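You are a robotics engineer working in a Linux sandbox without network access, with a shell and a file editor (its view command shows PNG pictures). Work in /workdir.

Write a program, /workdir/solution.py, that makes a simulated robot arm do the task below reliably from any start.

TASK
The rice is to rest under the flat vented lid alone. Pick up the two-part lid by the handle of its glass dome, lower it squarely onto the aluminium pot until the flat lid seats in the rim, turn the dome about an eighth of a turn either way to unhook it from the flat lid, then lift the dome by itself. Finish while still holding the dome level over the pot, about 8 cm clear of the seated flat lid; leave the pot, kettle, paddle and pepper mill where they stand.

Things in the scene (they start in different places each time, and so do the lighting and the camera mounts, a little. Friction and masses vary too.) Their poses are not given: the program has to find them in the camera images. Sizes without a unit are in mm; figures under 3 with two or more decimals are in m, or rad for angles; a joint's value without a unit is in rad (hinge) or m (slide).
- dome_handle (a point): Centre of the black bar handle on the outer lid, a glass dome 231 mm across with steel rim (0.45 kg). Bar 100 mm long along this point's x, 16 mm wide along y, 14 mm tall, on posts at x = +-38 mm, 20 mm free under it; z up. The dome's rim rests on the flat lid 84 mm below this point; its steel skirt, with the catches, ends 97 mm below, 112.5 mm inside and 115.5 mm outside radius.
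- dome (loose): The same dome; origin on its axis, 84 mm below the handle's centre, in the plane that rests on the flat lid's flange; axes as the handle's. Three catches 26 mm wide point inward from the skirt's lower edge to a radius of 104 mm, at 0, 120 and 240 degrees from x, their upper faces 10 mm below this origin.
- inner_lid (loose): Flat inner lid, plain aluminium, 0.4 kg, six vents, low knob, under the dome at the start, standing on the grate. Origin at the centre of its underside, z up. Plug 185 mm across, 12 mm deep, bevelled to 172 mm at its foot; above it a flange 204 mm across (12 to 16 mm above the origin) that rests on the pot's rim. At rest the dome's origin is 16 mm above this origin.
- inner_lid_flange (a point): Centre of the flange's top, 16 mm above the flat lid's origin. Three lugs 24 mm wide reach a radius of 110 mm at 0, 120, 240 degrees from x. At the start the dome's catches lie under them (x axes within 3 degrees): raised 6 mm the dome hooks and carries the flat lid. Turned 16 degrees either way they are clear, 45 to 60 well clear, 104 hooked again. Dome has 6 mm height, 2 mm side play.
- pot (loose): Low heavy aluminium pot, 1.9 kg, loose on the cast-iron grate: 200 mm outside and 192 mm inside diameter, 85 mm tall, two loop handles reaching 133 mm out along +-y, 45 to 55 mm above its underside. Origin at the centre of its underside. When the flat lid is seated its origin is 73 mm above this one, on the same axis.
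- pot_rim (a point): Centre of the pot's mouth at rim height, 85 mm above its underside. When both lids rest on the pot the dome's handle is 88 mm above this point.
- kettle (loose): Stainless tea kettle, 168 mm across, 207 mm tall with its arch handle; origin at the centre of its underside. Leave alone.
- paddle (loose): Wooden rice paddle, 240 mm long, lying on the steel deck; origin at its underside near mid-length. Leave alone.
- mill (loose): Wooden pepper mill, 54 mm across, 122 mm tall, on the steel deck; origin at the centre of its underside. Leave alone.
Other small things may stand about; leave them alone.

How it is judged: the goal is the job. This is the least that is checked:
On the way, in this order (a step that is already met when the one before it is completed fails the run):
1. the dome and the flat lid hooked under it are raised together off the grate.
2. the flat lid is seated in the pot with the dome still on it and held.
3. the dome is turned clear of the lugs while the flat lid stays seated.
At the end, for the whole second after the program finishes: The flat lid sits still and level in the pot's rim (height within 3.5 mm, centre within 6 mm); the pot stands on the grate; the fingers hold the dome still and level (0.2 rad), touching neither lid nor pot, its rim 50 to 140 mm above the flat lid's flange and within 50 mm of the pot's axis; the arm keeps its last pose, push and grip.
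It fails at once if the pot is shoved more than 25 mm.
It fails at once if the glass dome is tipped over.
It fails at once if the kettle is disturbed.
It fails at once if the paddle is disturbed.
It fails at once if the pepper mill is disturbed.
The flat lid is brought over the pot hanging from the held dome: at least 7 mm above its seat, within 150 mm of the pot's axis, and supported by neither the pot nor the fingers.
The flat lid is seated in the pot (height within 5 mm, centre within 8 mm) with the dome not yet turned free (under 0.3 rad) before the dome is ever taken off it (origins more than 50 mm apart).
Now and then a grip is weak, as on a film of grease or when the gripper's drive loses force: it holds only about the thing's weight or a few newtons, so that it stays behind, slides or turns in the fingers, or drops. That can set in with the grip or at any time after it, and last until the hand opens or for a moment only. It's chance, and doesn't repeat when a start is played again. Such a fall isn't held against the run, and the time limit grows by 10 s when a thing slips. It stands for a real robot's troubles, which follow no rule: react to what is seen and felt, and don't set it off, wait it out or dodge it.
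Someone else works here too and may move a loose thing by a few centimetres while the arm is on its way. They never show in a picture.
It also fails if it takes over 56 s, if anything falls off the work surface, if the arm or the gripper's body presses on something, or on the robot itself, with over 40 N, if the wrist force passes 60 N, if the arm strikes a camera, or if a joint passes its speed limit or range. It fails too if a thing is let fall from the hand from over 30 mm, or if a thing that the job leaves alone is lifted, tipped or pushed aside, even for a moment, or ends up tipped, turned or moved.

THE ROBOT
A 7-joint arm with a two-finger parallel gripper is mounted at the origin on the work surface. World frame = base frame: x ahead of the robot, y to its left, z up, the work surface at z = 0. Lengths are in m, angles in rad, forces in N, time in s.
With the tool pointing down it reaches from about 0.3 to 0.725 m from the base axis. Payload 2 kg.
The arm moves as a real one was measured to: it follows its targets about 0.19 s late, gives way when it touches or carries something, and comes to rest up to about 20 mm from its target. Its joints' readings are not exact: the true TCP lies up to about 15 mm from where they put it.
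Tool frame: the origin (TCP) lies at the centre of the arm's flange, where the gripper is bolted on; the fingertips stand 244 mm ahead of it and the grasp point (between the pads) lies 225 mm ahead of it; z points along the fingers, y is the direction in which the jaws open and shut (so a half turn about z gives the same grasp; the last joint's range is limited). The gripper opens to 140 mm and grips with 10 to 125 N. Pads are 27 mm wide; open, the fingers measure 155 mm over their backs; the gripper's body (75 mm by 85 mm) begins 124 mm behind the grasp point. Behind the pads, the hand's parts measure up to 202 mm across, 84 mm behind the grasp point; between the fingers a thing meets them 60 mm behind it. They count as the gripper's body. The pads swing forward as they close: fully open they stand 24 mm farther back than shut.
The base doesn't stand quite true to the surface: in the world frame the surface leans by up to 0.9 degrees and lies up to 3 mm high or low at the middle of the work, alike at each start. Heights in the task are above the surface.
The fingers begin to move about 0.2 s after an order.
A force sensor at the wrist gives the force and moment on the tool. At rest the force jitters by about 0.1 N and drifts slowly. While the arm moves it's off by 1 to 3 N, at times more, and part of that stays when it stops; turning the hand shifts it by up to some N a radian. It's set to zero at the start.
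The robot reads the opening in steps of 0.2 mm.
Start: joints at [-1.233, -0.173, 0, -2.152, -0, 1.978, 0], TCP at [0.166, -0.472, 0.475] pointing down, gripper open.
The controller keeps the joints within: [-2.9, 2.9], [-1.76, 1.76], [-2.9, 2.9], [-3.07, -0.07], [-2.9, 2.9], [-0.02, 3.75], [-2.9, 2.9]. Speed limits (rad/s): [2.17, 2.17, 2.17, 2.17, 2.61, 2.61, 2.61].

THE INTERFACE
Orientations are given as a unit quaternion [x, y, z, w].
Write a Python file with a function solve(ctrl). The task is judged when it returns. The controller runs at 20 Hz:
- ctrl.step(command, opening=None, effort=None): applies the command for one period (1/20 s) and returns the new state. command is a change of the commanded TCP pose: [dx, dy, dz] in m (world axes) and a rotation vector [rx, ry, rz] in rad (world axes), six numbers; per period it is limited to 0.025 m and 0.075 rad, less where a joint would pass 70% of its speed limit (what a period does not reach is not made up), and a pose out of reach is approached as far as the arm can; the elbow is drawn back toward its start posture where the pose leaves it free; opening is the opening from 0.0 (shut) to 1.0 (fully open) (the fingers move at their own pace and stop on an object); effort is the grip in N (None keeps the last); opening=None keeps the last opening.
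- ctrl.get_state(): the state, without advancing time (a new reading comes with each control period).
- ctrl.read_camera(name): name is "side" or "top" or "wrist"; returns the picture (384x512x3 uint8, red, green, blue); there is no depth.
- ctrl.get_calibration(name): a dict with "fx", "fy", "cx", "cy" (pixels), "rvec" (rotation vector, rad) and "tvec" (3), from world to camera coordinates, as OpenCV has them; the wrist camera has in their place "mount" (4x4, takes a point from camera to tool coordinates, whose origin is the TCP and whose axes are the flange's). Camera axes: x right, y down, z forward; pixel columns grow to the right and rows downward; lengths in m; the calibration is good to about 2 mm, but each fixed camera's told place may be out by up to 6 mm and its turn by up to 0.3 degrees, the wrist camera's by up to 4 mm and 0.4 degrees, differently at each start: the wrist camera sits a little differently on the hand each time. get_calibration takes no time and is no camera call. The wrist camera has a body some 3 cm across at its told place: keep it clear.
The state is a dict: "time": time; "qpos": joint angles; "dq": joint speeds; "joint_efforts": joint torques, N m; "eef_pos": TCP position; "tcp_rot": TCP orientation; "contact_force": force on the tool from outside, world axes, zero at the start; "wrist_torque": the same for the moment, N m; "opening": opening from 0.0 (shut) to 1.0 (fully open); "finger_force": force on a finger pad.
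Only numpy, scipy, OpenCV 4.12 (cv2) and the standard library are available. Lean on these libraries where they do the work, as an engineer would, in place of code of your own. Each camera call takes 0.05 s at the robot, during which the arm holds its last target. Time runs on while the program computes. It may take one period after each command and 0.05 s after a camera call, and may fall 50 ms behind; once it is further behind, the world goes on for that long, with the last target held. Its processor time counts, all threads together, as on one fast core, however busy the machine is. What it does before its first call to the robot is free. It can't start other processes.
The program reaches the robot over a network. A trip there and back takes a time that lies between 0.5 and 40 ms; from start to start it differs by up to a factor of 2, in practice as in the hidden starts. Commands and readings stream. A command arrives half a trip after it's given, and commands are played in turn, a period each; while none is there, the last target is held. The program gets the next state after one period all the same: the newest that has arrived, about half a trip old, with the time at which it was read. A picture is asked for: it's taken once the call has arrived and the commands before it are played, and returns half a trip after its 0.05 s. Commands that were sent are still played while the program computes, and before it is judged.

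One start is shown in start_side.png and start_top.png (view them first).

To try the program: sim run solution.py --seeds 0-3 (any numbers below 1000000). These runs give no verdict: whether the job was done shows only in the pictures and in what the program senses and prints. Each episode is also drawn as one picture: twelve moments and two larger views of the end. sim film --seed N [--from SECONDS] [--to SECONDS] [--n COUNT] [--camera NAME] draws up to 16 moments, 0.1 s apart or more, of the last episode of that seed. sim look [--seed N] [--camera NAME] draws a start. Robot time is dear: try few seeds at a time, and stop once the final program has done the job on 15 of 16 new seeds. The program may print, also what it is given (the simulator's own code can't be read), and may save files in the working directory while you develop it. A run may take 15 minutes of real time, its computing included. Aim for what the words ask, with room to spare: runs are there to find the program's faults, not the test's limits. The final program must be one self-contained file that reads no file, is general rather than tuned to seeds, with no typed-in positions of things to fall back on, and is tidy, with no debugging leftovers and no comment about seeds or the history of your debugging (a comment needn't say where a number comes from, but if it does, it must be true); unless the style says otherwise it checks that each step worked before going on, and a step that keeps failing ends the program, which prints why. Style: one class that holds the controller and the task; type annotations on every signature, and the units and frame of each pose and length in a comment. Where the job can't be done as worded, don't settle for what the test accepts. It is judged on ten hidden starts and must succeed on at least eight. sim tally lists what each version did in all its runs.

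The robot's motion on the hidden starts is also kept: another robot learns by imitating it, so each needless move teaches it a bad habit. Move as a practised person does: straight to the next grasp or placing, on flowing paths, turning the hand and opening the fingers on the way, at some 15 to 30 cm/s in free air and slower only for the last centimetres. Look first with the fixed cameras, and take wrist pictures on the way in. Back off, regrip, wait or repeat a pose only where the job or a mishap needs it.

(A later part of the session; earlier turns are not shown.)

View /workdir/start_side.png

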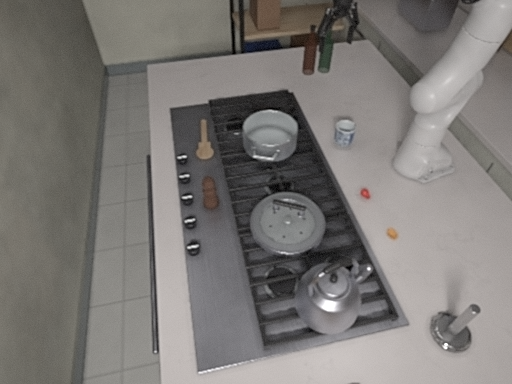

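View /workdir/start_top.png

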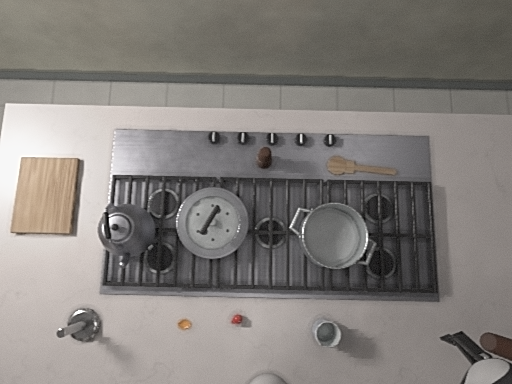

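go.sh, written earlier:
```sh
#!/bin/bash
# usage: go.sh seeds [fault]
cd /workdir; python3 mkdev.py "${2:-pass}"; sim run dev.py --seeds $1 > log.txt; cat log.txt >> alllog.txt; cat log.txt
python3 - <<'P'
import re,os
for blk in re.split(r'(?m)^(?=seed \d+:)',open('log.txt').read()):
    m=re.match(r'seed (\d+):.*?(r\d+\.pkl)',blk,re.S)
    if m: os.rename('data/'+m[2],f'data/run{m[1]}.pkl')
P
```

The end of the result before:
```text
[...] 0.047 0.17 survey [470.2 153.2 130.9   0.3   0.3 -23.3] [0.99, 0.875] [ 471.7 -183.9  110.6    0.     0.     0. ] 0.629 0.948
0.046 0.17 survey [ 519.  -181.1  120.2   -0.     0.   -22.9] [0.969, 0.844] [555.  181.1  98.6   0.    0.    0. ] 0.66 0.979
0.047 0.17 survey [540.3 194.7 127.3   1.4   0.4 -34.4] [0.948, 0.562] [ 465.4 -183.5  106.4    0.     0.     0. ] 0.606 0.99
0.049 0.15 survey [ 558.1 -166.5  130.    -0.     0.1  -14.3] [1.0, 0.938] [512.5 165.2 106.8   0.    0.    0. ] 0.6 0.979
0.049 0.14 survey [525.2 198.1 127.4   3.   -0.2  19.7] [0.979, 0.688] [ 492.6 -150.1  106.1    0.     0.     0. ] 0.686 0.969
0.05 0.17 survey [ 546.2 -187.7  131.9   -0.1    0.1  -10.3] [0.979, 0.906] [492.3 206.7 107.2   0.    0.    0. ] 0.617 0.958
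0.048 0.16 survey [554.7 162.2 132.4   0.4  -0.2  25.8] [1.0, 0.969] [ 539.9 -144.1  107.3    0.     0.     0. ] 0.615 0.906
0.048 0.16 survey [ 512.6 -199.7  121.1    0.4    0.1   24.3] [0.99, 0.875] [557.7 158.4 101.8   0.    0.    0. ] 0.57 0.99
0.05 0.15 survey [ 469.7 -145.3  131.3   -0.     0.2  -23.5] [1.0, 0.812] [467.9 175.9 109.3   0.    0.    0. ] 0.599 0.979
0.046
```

```bash
cd /workdir; ./go.sh 0; cat > plot.py <<'E'
import pickle,sys,numpy as np,solution as S
from scipy.spatial.transform import Rotation as R
d=pickle.load(open(f'data/run{sys.argv[1]}.pkl','rb')); t0,t1,k=float(sys.argv[2]),float(sys.argv[3]),int(sys.argv[4])
np.set_printoptions(precision=1,suppress=True,linewidth=220,sign=' ',floatmode='fixed')
for s in [s for s in d['log'] if t0<=s['time']<=t1][::k]:
    h=S.pose(s['eef_pos'],R.from_quat(s['tcp_rot']).as_rotvec())@S.HAND_IN_TOOL; e=S.between(s['ref'],h)
    print(f"{s['time']:.2f}",h[:3,3]*1e3,'e',np.r_[e[:3]*1e3,np.degrees(e[3:])],'trim',s['trim'][:3]*1e3,'F',s['contact_force'],'M',s['wrist_torque']*100,f"{s['opening']*140:.1f} {s['finger_force']:.0f}")
E
python3 plot.py 0 0 30 2
```

```text
seed 0: ran (14.19 s, 0.07 s of it while the program computed)
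  peaks (forces smoothed over 0.04 s; joint_speed as a share of its limit): {'wrist_N': 9.66, 'joint_speed': 0.3}
  printed:
    0.07 survey [ 546.3 -145.4  127.4    0.2    0.    17. ] [0.979, 0.719] [530.1 162.  107.5   0.    0.    0. ] 0.587 0.99
    2.08 dome [ 550.7 -157.2  137.9   -2.2    0.7    6.6] [0.76, 0.375]
    2.61 dome [ 549.7 -157.   139.1   -1.3    0.2   16.6] [0.823, 0.938]
    3.34 dome [ 549.8 -153.7  139.1   -1.3   -0.2   16.7] [0.812, 0.938]
    4.14 closed 0.013 79.122 [ 553.  -153.3  136.1   -1.2   -0.3   16.8]
    5.63 in hand [-2.   1.   2.9 -0.2  0.1  0. ] [0.688, 0.562] [76.679, -0.07] [75.586, -0.035]
    5.63 pot [537.3 151.2 119.6  -0.8  -0.9   0. ] 0.583
    6.12 in hand [-2.6  1.   2.8 -0.1 -0.6  0.1] [0.708, 0.719] [75.777, -0.035] [76.344, -0.035]
    6.12 pot [537.5 150.9 123.4  -0.   -0.    0. ] 0.469
    7.57 hanging [0.16, -0.199, -7.754] [535.3 149.9 230.9  -0.1   0.6  18.8]
    9.45 in hand [-2.6  1.   3.4 -0.3 -0.4  0. ] [0.531, 0.656] [76.849, -0.035] [75.635, -0.035]
    9.45 seated 8.405 [541.9 154.3 214.9  -0.3   0.3  19. ] [4.402, 3.392, 3.476]
    11.19 in hand [-2.8  0.7  2.9  0.1 -0.4  0.1] [0.604, 0.562] [77.138, -0.349] [75.217, -0.349]
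    12.88 in hand [-2.7  0.7  2.8  0.1 -0.3 -0. ] [0.625, 0.562] [29.767, -0.035] [37.754, -0.105]
    12.88 end [1.254, 1.744, -3.698] [70.334, -0.314]
    True
    r1799224071200877842.pkl
seed 0 drawn, picture: /workdir/pics/film_16_0.png
1 run
0.18 [ 165.5 -471.2  248.3] e [-0.2 -0.1  0.0 -0.0 -0.0 -0.0] trim [ 0.0  0.0  0.0] F [ 0.1  0.0 -0.0] M [-0.2  0.4 -0.4] 140.0 0
0.28 [ 165.5 -471.2  248.3] e [-2.1 -1.8  0.0 -0.0  0.0 -0.5] trim [-0.0  0.0 -0.0] F [ 0.1 -0.3  0.0] M [-0.2 -0.5 -0.3] 140.0 0
0.38 [ 165.5 -471.2  248.3] e [-7.7 -6.6 -0.0 -0.0  0.0 -1.8] trim [ 0.0  0.0 -0.0] F [ 0.1 -0.3 -0.1] M [-4.0 -1.3  0.4] 137.7 0
0.48 [ 166.3 -470.8  248.1] e [-17.3 -15.0  -0.2   0.0   0.0  -4.1] trim [ 0.1  0.1 -0.0] F [-0.6 -0.7 -0.6] M [-5.6  8.8 -1.0] 113.5 0
0.58 [ 170.4 -468.5  247.3] e [-28.0 -25.4  -1.0   0.1   0.1  -6.7] trim [ 0.2  0.1  0.0] F [-2.1 -0.4 -0.8] M [-8.3 15.0 -1.3] 88.5 0
0.68 [ 179.9 -463.1  245.6] e [-36.5 -35.5  -2.7   0.2   0.3  -8.9] trim [ 0.2  0.2  0.0] F [-2.4 -0.6 -0.3] M [-12.1  15.3  -0.7] 63.4 0
0.78 [ 194.8 -453.4  243.9] e [-40.9 -42.1  -4.3   0.3   0.5 -10.2] trim [ 0.3  0.4  0.0] F [-2.2 -0.6 -0.1] M [-13.0  11.9  -0.5] 58.8 0
0.88 [ 214.1 -439.4  243.3] e [-40.9 -44.6  -5.0   0.4   0.7 -10.7] trim [ 0.4  0.5  0.1] F [-1.7 -1.1 -0.6] M [-10.9   6.3  -1.1] 58.8 0
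0.98 [ 235.3 -422.6  243.6] e [-38.8 -44.3  -4.7   0.3   0.7 -10.8] trim [ 0.5  0.6  0.1] F [-1.2 -0.6 -0.9] M [-6.0  0.2 -0.4] 58.8 0
1.08 [ 256.3 -404.8  244.4] e [-37.1 -42.9  -3.9   0.2   0.7 -10.8] trim [ 0.6  0.8  0.1] F [-1.1  0.6  0.1] M [-5.1  0.5 -0.3] 58.8 0
1.18 [ 276.1 -386.9  245.2] e [-36.5 -41.5  -3.1   0.1   0.7 -10.8] trim [ 0.6  0.9  0.2] F [-0.9 -0.2 -0.1] M [-3.7  1.1  0.7] 58.8 0
1.28 [ 295.1 -369.3  245.6] e [-36.8 -40.3  -2.6   0.1   0.6 -10.8] trim [ 0.7  1.0  0.2] F [-2.3 -0.1  0.2] M [-4.8  4.5  0.7] 58.8 0
1.38 [ 313.8 -352.0  245.8] e [-37.3 -39.4  -2.5   0.0   0.6 -10.8] trim [ 0.7  1.1  0.2] F [-1.2  0.8 -0.3] M [-5.2  3.7  0.8] 58.8 0
1.48 [ 332.3 -334.5  245.6] e [-38.1 -38.5  -2.6   0.0   0.6 -10.8] trim [ 0.8  1.2  0.2] F [-1.6 -0.3 -0.1] M [-9.4  4.1  0.5] 58.8 0
1.58 [ 349.6 -316.3  245.3] e [-40.0 -36.7  -3.0  -0.0   0.7 -10.8] trim [ 0.9  1.3  0.2] F [-1.7  0.0  0.4] M [-10.1   1.7   0.1] 58.8 0
1.68 [ 365.8 -297.5  244.9] e [-43.1 -34.3  -3.4  -0.1   0.7 -10.7] trim [ 0.9  1.4  0.3] F [-2.3 -0.8 -0.4] M [-10.4   2.2   0.6] 58.8 0
1.78 [ 381.3 -278.7  245.1] e [-46.8 -32.0  -3.2  -0.3   0.8 -10.7] trim [ 1.1  1.5  0.3] F [-3.8 -0.1 -0.4] M [-6.7  7.9  1.5] 58.8 0
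1.88 [ 397.9 -261.1  246.0] e [-49.4 -30.8  -2.2  -0.5   0.7 -10.7] trim [ 1.2  1.5  0.3] F [-2.4 -0.8 -0.5] M [-8.3  8.6  1.4] 58.8 0
1.98 [ 415.9 -244.0  246.9] e [-50.7 -30.2  -1.3  -0.6   0.5 -10.7] trim [ 1.3  1.6  0.3] F [-2.7 -1.1 -0.2] M [-8.5  7.7  1.9] 58.8 0
2.17 [ 450.5 -213.0  247.1] e [-35.5 -15.4   0.3  -0.3  -0.1  -7.2] trim [ 1.4  1.5  0.3] F [-2.0  0.6  0.0] M [  8.4 -11.9   4.4] 58.8 0
2.27 [ 462.4 -203.1  246.1] e [-43.0 -20.5   6.0   0.3  -0.1  -7.8] trim [ 1.4  1.4  0.3] F [-3.3 -1.1  0.1] M [-18.0  14.6   2.5] 58.8 0
2.38 [ 475.9 -192.4  244.9] e [-47.3 -22.0  17.0   1.1  -0.2  -6.4] trim [ 1.6  1.4  0.4] F [-4.4 -2.3  0.3] M [-22.1  17.6   2.5] 58.8 0
2.48 [ 492.6 -179.7  240.9] e [-44.5 -17.7  27.7   1.7  -0.3  -3.8] trim [ 1.9  1.5  0.3] F [-3.6 -1.7  0.6] M [-18.8  11.5   2.6] 58.8 0
2.66 [ 522.8 -158.2  220.4] e [-23.3  -0.9  19.5   1.4  -0.3   0.7] trim [ 2.1  1.4  0.3] F [-2.2 -0.7 -0.0] M [-5.7 -4.6  4.0] 58.8 0
2.76 [ 532.2 -151.0  207.0] e [-17.7   4.6  15.0   1.5   0.1   0.2] trim [ 2.4  1.1  0.3] F [-2.0 -0.1 -1.2] M [ 0.0 -0.1  3.8] 58.8 0
2.86 [ 538.4 -149.0  197.2] e [-12.0   6.5  12.7   1.0   0.4  -2.7] trim [ 2.9  0.8  0.3] F [-2.9 -1.7 -0.2] M [-11.3   2.4   1.6] 58.8 0
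2.96 [ 542.9 -148.3  189.3] e [-6.9  7.7 13.5  0.6  0.5 -5.3] trim [ 3.1  0.6  0.2] F [-2.9 -1.4 -0.1] M [-11.8   1.6   1.7] 58.8 0
3.06 [ 546.3 -147.7  182.9] e [-3.3  8.7 16.3  0.5  0.5 -5.4] trim [ 3.3  0.4  0.2] F [-2.4 -1.2  0.0] M [-5.3  1.8  1.5] 58.8 0
3.16 [ 549.1 -148.6  176.9] e [-0.6  7.9 19.8  0.6  0.4 -3.3] trim [ 3.4  0.0  0.0] F [-3.2 -1.8 -0.2] M [-12.1   4.0   4.2] 58.8 0
3.26 [ 550.6 -150.6  169.6] e [ 1.0  6.2 21.5  0.8  0.3 -1.9] trim [ 3.4 -0.5 -0.4] F [-2.7 -1.7  0.5] M [-15.4   5.0   3.8] 58.8 0
3.44 [ 551.1 -152.5  152.8] e [ 1.3  3.4 11.0  0.9  0.4 -0.9] trim [ 3.3 -0.9 -0.4] F [-3.4 -2.1 -0.5] M [-18.6   8.6   3.7] 58.8 0
3.54 [ 551.0 -152.3  146.2] e [ 1.2  1.7  6.9  0.8  0.7 -0.8] trim [ 3.1 -1.4 -0.5] F [-3.1 -1.9 -0.8] M [-15.9   7.9   3.9] 58.8 0
3.64 [ 551.6 -151.7  141.6] e [ 1.8  2.0  2.5  0.8  0.6 -0.7] trim [ 2.8 -2.2 -0.9] F [-3.2 -2.4 -1.0] M [-17.9   6.8   3.0] 58.8 0
3.74 [ 551.7 -150.9  138.6] e [ 1.9  2.8 -0.5  0.7  0.4 -0.4] trim [ 2.4 -2.9 -1.2] F [-3.5 -2.0 -0.5] M [-14.0   9.8   3.9] 58.8 0
3.84 [ 552.0 -150.6  137.0] e [ 2.2  3.2 -2.0  0.6  0.3 -0.3] trim [ 1.9 -3.6 -0.9] F [-3.3 -2.0 -0.3] M [-14.0   9.6   3.3] 58.8 0
3.94 [ 552.3 -151.0  136.2] e [ 2.5  2.7 -2.9  0.5  0.2 -0.1] trim [ 1.4 -4.4 -0.4] F [-3.4 -1.7 -0.5] M [-14.1   9.7   3.7] 44.7 0
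4.04 [ 552.5 -151.8  135.7] e [ 2.7  1.9 -3.4  0.4  0.1 -0.0] trim [ 0.8 -5.0  0.3] F [-3.3 -1.6 -0.0] M [-12.3   9.2   3.7] 19.8 0
4.14 [ 553.0 -153.3  136.1] e [ 3.2  0.4 -2.9  0.1 -0.0  0.1] trim [ 0.8 -5.0  0.3] F [-3.3 -1.4 -2.1] M [16.1  9.1 -0.6] 13.0 79
4.24 [ 553.0 -153.3  136.1] e [ 3.2  0.4 -4.0  0.1 -0.0  0.1] trim [ 0.8 -5.0  0.3] F [-3.4 -1.1  1.8] M [19.9 20.6 -0.6] 13.0 80
4.34 [ 553.0 -153.3  136.1] e [ 3.2  0.4 -8.6 -0.0 -0.0  0.1] trim [ 0.8 -5.0  0.3] F [-3.2 -1.1  1.1] M [22.2 17.5 -3.5] 13.0 80
4.44 [ 553.0 -153.3  136.2] e [  3.2   0.4 -18.4  -0.2  -0.1   0.1] trim [ 0.8 -5.0  0.3] F [-2.6 -1.3 -1.0] M [20.6 -0.5 -3.9] 13.0 79
4.54 [ 553.0 -153.6  136.4] e [  3.2   0.1 -33.1  -0.4  -0.1   0.2] trim [ 0.8 -5.0  0.3] F [-3.1 -1.3 -4.0] M [ 10.9   6.5   2.0] 13.0 79
4.64 [ 553.2 -154.9  138.3] e [  3.4  -1.2 -49.3  -0.7  -0.4   0.3] trim [ 0.8 -5.0  0.3] F [-2.8 -2.0 -6.0] M [-10.1   0.4   3.9] 13.0 79
4.74 [ 551.7 -156.3  145.0] e [  1.9  -2.5 -61.4  -1.1  -0.3   0.4] trim [ 0.8 -5.0  0.3] F [-2.9 -1.9 -9.9] M [  3.5 -16.2   0.6] 13.0 79
4.84 [ 549.7 -157.9  156.6] e [ -0.0  -5.2 -68.0  -1.4   0.0   0.5] trim [ 0.7 -4.9  1.1] F [-3.6 -2.0 -9.9] M [-9.0 11.9  3.2] 13.0 79
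4.94 [ 548.9 -159.3  173.4] e [ -0.5 -11.6 -66.1  -1.6   0.2   0.5] trim [ 0.7 -4.8  2.2] F [-3.2 -2.0 -9.2] M [-13.2   6.1   3.1] 13.0 79
5.04 [ 549.4 -159.3  193.3] e [  0.6 -22.5 -56.1  -1.6   0.2   0.5] trim [ 0.8 -4.6  3.6] F [-3.1 -3.3 -8.6] M [-24.6  -2.3   3.1] 13.0 79
5.14 [ 550.2 -156.1  212.6] e [  2.5 -36.9 -41.4  -1.6  -0.0   0.5] trim [ 0.8 -4.3  4.7] F [-4.1 -4.1 -8.8] M [-41.9  -2.4   3.0] 13.0 79
5.24 [ 550.7 -147.3  227.6] e [  4.5 -51.3 -27.5  -1.5  -0.2   1.0] trim [ 0.7 -4.0  5.4] F [-2.8 -4.3 -6.8] M [-46.2  -3.1   2.9] 13.0 79
5.34 [ 550.8 -132.1  236.5] e [  6.2 -62.4 -18.6  -1.2  -0.3   1.8] trim [ 0.7 -3.7  5.7] F [-3.8 -3.8 -7.1] M [-46.3   8.0   4.3] 13.0 79
5.44 [ 551.6 -110.6  241.0] e [  8.7 -67.8 -14.0  -1.0  -0.1   2.3] trim [ 0.6 -3.4  5.9] F [-3.7 -4.0 -7.1] M [-48.8   4.9   3.7] 13.0 79
5.54 [553.1 -83.6 242.2] e [ 11.9 -67.6 -12.9  -0.9  -0.1   2.5] trim [ 0.6 -3.1  6.1] F [-2.9 -3.0 -7.6] M [-35.8  -3.4   2.8] 13.0 79
5.73 [551.4 -28.2 240.6] e [ 11.3 -38.3 -14.0  -0.7   0.2   2.9] trim [ 0.5 -3.1  6.3] F [-2.7  0.9 -7.5] M [57.9 -0.1  2.7] 13.0 79
5.83 [549.1  -9.9 240.2] e [  8.3 -44.0 -12.4  -0.7   0.3   3.0] trim [ 0.3 -3.1  6.4] F [-2.9 -1.9 -8.7] M [ -0.9 -10.0   3.4] 13.0 79
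5.93 [ 547.4    5.4  240.0] e [  4.8 -51.6 -10.0  -0.9   0.3   2.8] trim [ 0.2 -2.9  6.6] F [-2.7 -3.1 -7.9] M [-39.7  -4.8   3.2] 13.0 79
6.03 [ 546.2   24.3  239.5] e [  2.9 -56.7  -8.7  -1.0   0.4   2.6] trim [ 0.1 -2.7  6.8] F [-2.8 -3.2 -8.2] M [-35.5 -11.9   2.9] 13.0 79
6.22 [ 542.5   65.9  239.1] e [  0.0 -39.4  -9.2  -1.0   0.3   2.6] trim [ 0.1 -2.6  7.0] F [-3.4 -0.9 -8.0] M [39.6 -5.4  2.0] 13.0 79
6.32 [ 540.2   83.0  239.0] e [ -1.4 -42.9 -11.1  -0.9  -0.0   2.7] trim [ 0.1 -2.6  7.1] F [-3.7 -2.4 -7.7] M [-8.6 -9.8  3.4] 13.0 79
6.42 [ 537.5   98.5  238.4] e [ -3.5 -41.5 -13.0  -0.8  -0.2   2.5] trim [ 0.2 -2.3  7.4] F [-4.1 -2.8 -8.8] M [-28.0  -6.0   3.8] 13.0 79
6.52 [ 535.1  116.1  238.0] e [ -5.3 -31.8 -12.9  -0.8  -0.2   2.3] trim [ 0.4 -1.5  7.9] F [-4.3 -2.7 -9.0] M [-11.4   1.8   2.0] 13.0 79
6.62 [ 534.2  133.2  238.3] e [ -6.1 -17.3  -9.6  -0.7  -0.3   1.9] trim [ 1.1  0.3  9.3] F [-3.7 -0.5 -8.2] M [15.8 -0.2  3.6] 13.0 79
6.72 [ 534.1  145.8  238.6] e [-6.2 -5.0 -4.0 -0.5 -0.4  1.3] trim [  2.0   1.6  11.1] F [-3.2 -0.8 -7.8] M [21.2 -2.8  2.8] 13.0 79
6.82 [ 534.3  152.5  237.8] e [-6.0  1.7  1.1 -0.4 -0.4  0.7] trim [  2.7   1.9  12.3] F [-3.4 -1.1 -8.1] M [10.8 -5.4  2.1] 13.0 79
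6.92 [ 534.2  154.4  235.4] e [-6.1  3.6  2.9 -0.3 -0.1  0.3] trim [  3.4   1.6  13.0] F [-3.7 -1.3 -7.4] M [  2.2 -10.3   4.7] 13.0 79
7.02 [ 533.8  153.6  231.6] e [-6.5  2.8  0.9 -0.4  0.3 -0.0] trim [  4.4   1.1  13.6] F [-3.5 -2.0 -8.2] M [-13.2 -10.5   3.4] 13.0 79
7.12 [ 533.4  152.1  227.7] e [-6.9  1.3 -2.9 -0.4  0.7 -0.2] trim [  5.8   0.5  14.2] F [-3.4 -1.7 -8.2] M [-14.2 -15.4   3.8] 13.0 79
7.22 [ 533.4  150.8  225.0] e [-6.9 -0.0 -5.6 -0.4  1.0 -0.3] trim [  7.5   0.3  15.2] F [-3.4 -1.7 -8.8] M [-15.7 -15.4   3.9] 13.0 79
7.32 [ 534.2  149.9  224.3] e [-6.1 -0.9 -6.3 -0.4  1.0 -0.4] trim [  9.1   0.4  16.6] F [-3.1 -2.2 -8.8] M [-18.5 -17.0   2.8] 13.0 79
7.42 [ 535.6  149.5  225.3] e [-4.7 -1.3 -5.3 -0.3  0.9 -0.5] trim [ 10.5   0.6  18.1] F [-3.5 -2.2 -8.7] M [-18.1 -18.0   3.4] 13.0 79
7.52 [ 537.3  149.6  227.1] e [-3.0 -1.2 -3.5 -0.3  0.7 -0.6] trim [ 11.5   0.9  19.2] F [-2.9 -2.0 -8.4] M [-16.5 -19.4   3.7] 13.0 79
7.62 [ 538.8  150.0  228.8] e [-1.5 -0.8 -1.4 -0.3  0.5 -0.6] trim [ 11.9   1.1  19.7] F [-3.0 -1.8 -8.3] M [-15.8 -17.3   2.7] 13.0 79
7.72 [ 540.0  150.4  230.1] e [-0.3 -0.5  2.3 -0.2  0.3 -0.6] trim [ 11.9   1.1  19.7] F [-2.8 -1.7 -8.3] M [-14.9 -17.7   2.6] 13.0 79
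7.82 [ 540.4  150.6  230.5] e [ 0.1 -0.2  5.6 -0.2  0.3 -0.5] trim [ 11.9   1.1  19.7] F [-3.0 -1.6 -8.5] M [-14.9 -15.7   3.4] 13.0 79
7.92 [ 540.6  150.7  230.1] e [ 0.3 -0.1  8.0 -0.2  0.3 -0.5] trim [ 11.9   1.1  19.7] F [-3.1 -1.4 -8.1] M [-17.4  -9.9   2.5] 13.0 79
8.02 [ 541.2  150.9  228.8] e [ 0.9  0.1  9.5 -0.2  0.3 -0.5] trim [ 11.9   1.1  19.7] F [-3.3 -2.1 -7.9] M [-16.3 -10.1   4.6] 13.0 79
8.12 [ 542.0  151.3  226.6] e [ 1.8  0.5 10.3 -0.2  0.3 -0.5] trim [ 11.9   1.1  19.7] F [-3.3 -1.8 -7.9] M [-16.1 -12.0   3.5] 13.0 79
8.22 [ 543.0  151.6  224.1] e [ 2.7  0.8 10.6 -0.1  0.3 -0.5] trim [ 11.9   1.1  19.7] F [-3.5 -2.0 -7.9] M [-17.3 -12.2   3.2] 13.0 79
8.32 [ 543.9  152.0  221.4] e [ 3.6  1.2 10.8 -0.1  0.4 -0.5] trim [ 11.9   1.1  19.7] F [-3.8 -2.1 -7.2] M [-11.7   1.5   3.2] 13.0 79
8.42 [ 543.7  152.0  218.7] e [ 3.4  1.1 11.0 -0.1  0.5 -0.5] trim [ 11.9   1.1  19.7] F [-3.9 -2.3 -7.7] M [-27.9  -0.1   4.4] 13.0 79
8.52 [ 544.0  152.1  216.5] e [ 3.7  1.3 11.6 -0.1  0.5 -0.5] trim [ 11.9   1.1  19.7] F [-4.1 -1.8 -6.4] M [-19.6   8.1   9.9] 13.0 79
8.62 [ 544.3  152.5  215.4] e [ 4.0  1.7 13.4 -0.1  0.4 -0.5] trim [ 11.9   1.1  19.7] F [-4.0 -2.7 -4.8] M [-30.2  18.6  13.4] 13.0 79
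8.72 [ 544.1  152.7  214.4] e [ 3.8  1.8 15.2 -0.1  0.3 -0.5] trim [ 11.9   1.1  19.7] F [-4.2 -1.7 -5.3] M [-3.2 22.7  4.8] 13.0 79
8.82 [ 544.2  153.2  212.3] e [ 3.9  2.4 15.9 -0.1  0.2 -0.4] trim [ 11.9   1.1  19.7] F [-4.0 -1.3 -5.1] M [  2.4  10.9   3.7] 13.0 79
8.92 [ 544.5  153.7  211.6] e [ 4.2  2.9 16.7 -0.1  0.1 -0.4] trim [ 11.9   1.1  19.7] F [-5.0 -1.6 -1.8] M [-8.9 48.4  2.3] 13.0 80
9.02 [ 544.6  154.0  211.5] e [ 4.3  3.2 16.6 -0.1  0.1 -0.3] trim [ 11.9   1.1  19.7] F [-5.7 -1.6 -0.2] M [-7.1 70.6 -1.5] 13.0 80
9.12 [ 544.6  154.0  211.5] e [ 4.3  3.2 16.6 -0.1  0.1 -0.3] trim [ 11.9   1.1  19.7] F [-5.9 -1.8 -0.2] M [-2.6 76.5 -1.4] 13.0 80
9.22 [ 544.6  154.1  211.5] e [ 4.4  3.3 16.5 -0.1  0.1 -0.3] trim [ 11.9   1.1  19.7] F [-5.9 -1.8 -0.0] M [ 1.1 75.6 -1.9] 13.0 80
9.32 [ 544.7  154.1  211.4] e [ 4.4  3.3 16.5 -0.1  0.1 -0.3] trim [ 11.9   1.1  19.7] F [-5.8 -1.6 -0.2] M [ 4.8 76.1 -2.6] 13.0 80
9.50 [ 544.7  154.2  211.4] e [ 4.4  3.4 16.2 -0.2  0.1 -0.2] trim [ 11.9   1.1  19.7] F [-6.0 -1.5 -0.0] M [ 6.4 80.0 -4.1] 13.0 80
9.60 [ 544.7  154.2  211.4] e [ 4.4  3.4 13.8 -0.2  0.1  0.7] trim [ 11.9   1.1  19.7] F [-5.9 -1.5  0.2] M [ 7.8 79.2 -3.7] 13.0 80
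9.70 [ 544.7  154.2  211.4] e [ 4.5  3.5 12.5 -0.2  0.1  3.2] trim [ 11.9   1.1  19.7] F [-6.3 -1.3  0.6] M [17.9 89.2 -3.4] 13.0 80
9.80 [ 544.7  154.1  211.4] e [ 4.6  3.6 12.5 -0.2  0.1  6.9] trim [ 11.9   1.1  19.7] F [-6.2 -0.4 -0.1] M [ 49.2  86.2  13.6] 13.0 80
9.90 [ 545.1  154.3  211.5] e [ 5.0  3.9 12.6 -0.2  0.0  9.7] trim [ 11.9   1.1  19.7] F [-5.2 -0.3 -2.2] M [ 42.3  49.0  11.9] 13.0 80
10.00 [ 545.3  153.7  211.5] e [ 5.4  3.5 12.6 -0.3 -0.0 11.0] trim [ 11.9   1.1  19.7] F [-5.3 -0.1 -2.9] M [ 50.5  58.1  11.3] 13.0 80
10.10 [ 545.6  153.0  211.5] e [ 5.7  3.0 12.6 -0.3 -0.0 11.5] trim [ 11.9   1.1  19.7] F [-4.6  0.1 -2.1] M [ 48.5  61.5  11.7] 13.0 80
10.20 [ 545.6  152.7  211.5] e [ 5.9  3.0 12.6 -0.4 -0.0 11.7] trim [ 11.9   1.1  19.7] F [-5.1  0.0 -3.2] M [ 35.8  56.9  10.8] 13.0 80
10.30 [ 545.9  152.1  211.4] e [ 6.2  2.5 12.5 -0.4 -0.0 11.8] trim [ 11.9   1.1  19.7] F [-3.9 -0.3 -3.0] M [ 36.1  36.2   6.0] 13.0 80
10.40 [ 546.0  151.8  211.3] e [ 6.4  2.4 12.4 -0.5 -0.0 11.8] trim [ 11.9   1.1  19.7] F [-4.8  1.0 -2.6] M [ 56.3  55.6   9.9] 13.0 80
10.50 [ 546.0  151.7  211.3] e [ 6.5  2.5 12.4 -0.5  0.0 11.9] trim [ 11.9   1.1  19.7] F [-4.8  0.6 -1.9] M [ 46.3  67.6  11.4] 13.0 80
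10.60 [ 546.1  151.4  211.3] e [ 6.7  2.3 12.3 -0.6  0.0 11.8] trim [ 11.9   1.1  19.7] F [-5.4 -0.4 -0.7] M [   5.3  103.8   20.8] 13.0 80
10.70 [ 546.3  150.5  211.2] e [ 6.9  1.6 12.3 -0.7  0.1 10.8] trim [ 11.9   1.1  19.7] F [-5.3 -0.3  0.0] M [   7.0  107.7   25.9] 13.0 80
10.80 [ 546.4  149.9  211.2] e [ 7.1  1.1 12.3 -0.7  0.1  8.4] trim [ 11.9   1.1  19.7] F [-6.6 -0.2  0.4] M [  20.1  129.5   25.2] 13.0 80
10.90 [ 546.2  149.6  211.2] e [ 6.9  0.8 12.3 -0.7  0.1  5.7] trim [ 11.9   1.1  19.7] F [-6.1 -0.9  0.3] M [-23.0 137.2  30.8] 13.0 80
11.00 [ 546.0  149.1  211.3] e [ 6.7  0.3 12.4 -0.8  0.1  3.7] trim [ 11.9   1.1  19.7] F [-6.2 -0.3 -0.5] M [ -1.7 143.3  27.1] 13.0 80
11.10 [ 545.9  148.9  211.3] e [ 6.6  0.1 12.4 -0.8  0.1  2.8] trim [ 11.9   1.1  19.7] F [-6.8 -0.8  0.1] M [ -5.7 149.5  28.9] 13.0 80
11.29 [ 545.8  148.8  211.3] e [ 6.4  0.0 11.6 -0.8  0.1  2.3] trim [ 10.3   1.1  16.7] F [-7.1 -0.5 -0.1] M [ -2.9 150.6  29.1] 13.0 80
11.39 [ 545.6  148.7  211.2] e [ 6.0 -0.1  8.1 -0.8  0.1  2.0] trim [  8.9   1.1  13.9] F [-6.0 -0.0  0.4] M [  12.6  115.6   24.1] 13.0 80
11.49 [ 545.3  148.5  211.0] e [ 5.3 -0.3  0.6 -0.8  0.1  1.3] trim [  7.9   1.1  12.1] F [-5.2  0.3 -0.5] M [ 14.4  80.9  21.0] 13.0 80
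11.59 [ 545.3  148.3  211.2] e [  4.5  -0.6 -10.4  -0.7   0.1   0.6] trim [  7.4   1.1  11.3] F [-4.0  0.5 -2.7] M [ 16.8  48.4  10.6] 13.0 80
11.69 [ 545.5  147.9  211.8] e [  3.9  -0.9 -23.3  -0.5   0.1  -0.1] trim [  7.2   1.1  11.2] F [-3.4  0.3 -5.0] M [ 22.9  43.8   0.4] 13.0 79
11.79 [ 545.8  147.8  214.0] e [  3.2  -1.0 -35.1  -0.4  -0.1  -0.6] trim [  7.0   1.2  11.4] F [-4.2  0.0 -6.5] M [ 11.0  93.7   0.8] 13.0 79
11.89 [ 545.8  147.9  220.6] e [  2.3  -0.9 -42.5  -0.3  -0.3  -0.9] trim [  6.8   1.2  12.0] F [-3.2 -0.2 -6.9] M [20.2 68.0 -0.3] 13.0 79
11.99 [ 548.6  148.3  234.1] e [  4.2  -0.6 -42.6  -0.1  -0.8  -1.3] trim [  6.7   1.2  12.8] F [-1.9 -0.2 -5.8] M [-4.3 -2.3  1.5] 13.0 79
12.09 [ 551.8  148.4  251.4] e [  6.7  -0.5 -36.3   0.1  -1.3  -1.7] trim [  6.4   1.3  13.8] F [-1.3 -0.2 -4.9] M [-7.5 -2.5  1.3] 13.0 79
12.19 [ 553.3  148.4  268.7] e [  7.7  -0.5 -26.4   0.1  -1.6  -1.9] trim [  5.9   1.3  14.8] F [-1.8 -0.7 -4.3] M [-8.1  2.0  1.6] 13.0 79
12.29 [ 553.8  148.7  283.2] e [  8.0  -0.1 -15.4   0.2  -1.7  -2.0] trim [  4.9   1.3  16.2] F [-2.1 -0.1 -4.1] M [-7.1  5.6  0.9] 13.0 79
12.39 [ 553.8  149.2  293.4] e [ 7.9  0.3 -5.9  0.2 -1.7 -2.0] trim [  3.3   1.3  17.7] F [-2.4 -0.2 -4.1] M [-7.4  5.8  1.2] 13.0 79
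12.49 [ 553.1  149.5  299.4] e [ 7.2  0.7  0.1  0.1 -1.6 -1.9] trim [  1.4   1.2  18.3] F [-1.5  0.2 -3.9] M [-5.6 -0.3  0.7] 13.0 79
12.59 [ 551.3  149.5  302.1] e [ 5.5  0.6  2.8  0.0 -1.2 -1.7] trim [-0.2  1.1 18.1] F [-1.9  0.2 -4.4] M [-4.8  1.8  1.4] 13.0 79
12.69 [ 549.1  149.1  302.8] e [ 3.3  0.2  3.5 -0.1 -0.9 -1.4] trim [-1.4  1.0 17.4] F [-2.1 -0.3 -4.6] M [-5.4  1.7  2.7] 13.0 79
12.79 [ 547.1  148.5  302.6] e [ 1.3 -0.4  3.3 -0.2 -0.5 -1.0] trim [-2.0  0.9 16.5] F [-1.9  0.2 -4.6] M [-5.0  0.6  1.5] 13.0 79
```

View /workdir/pics/film_16_0.png

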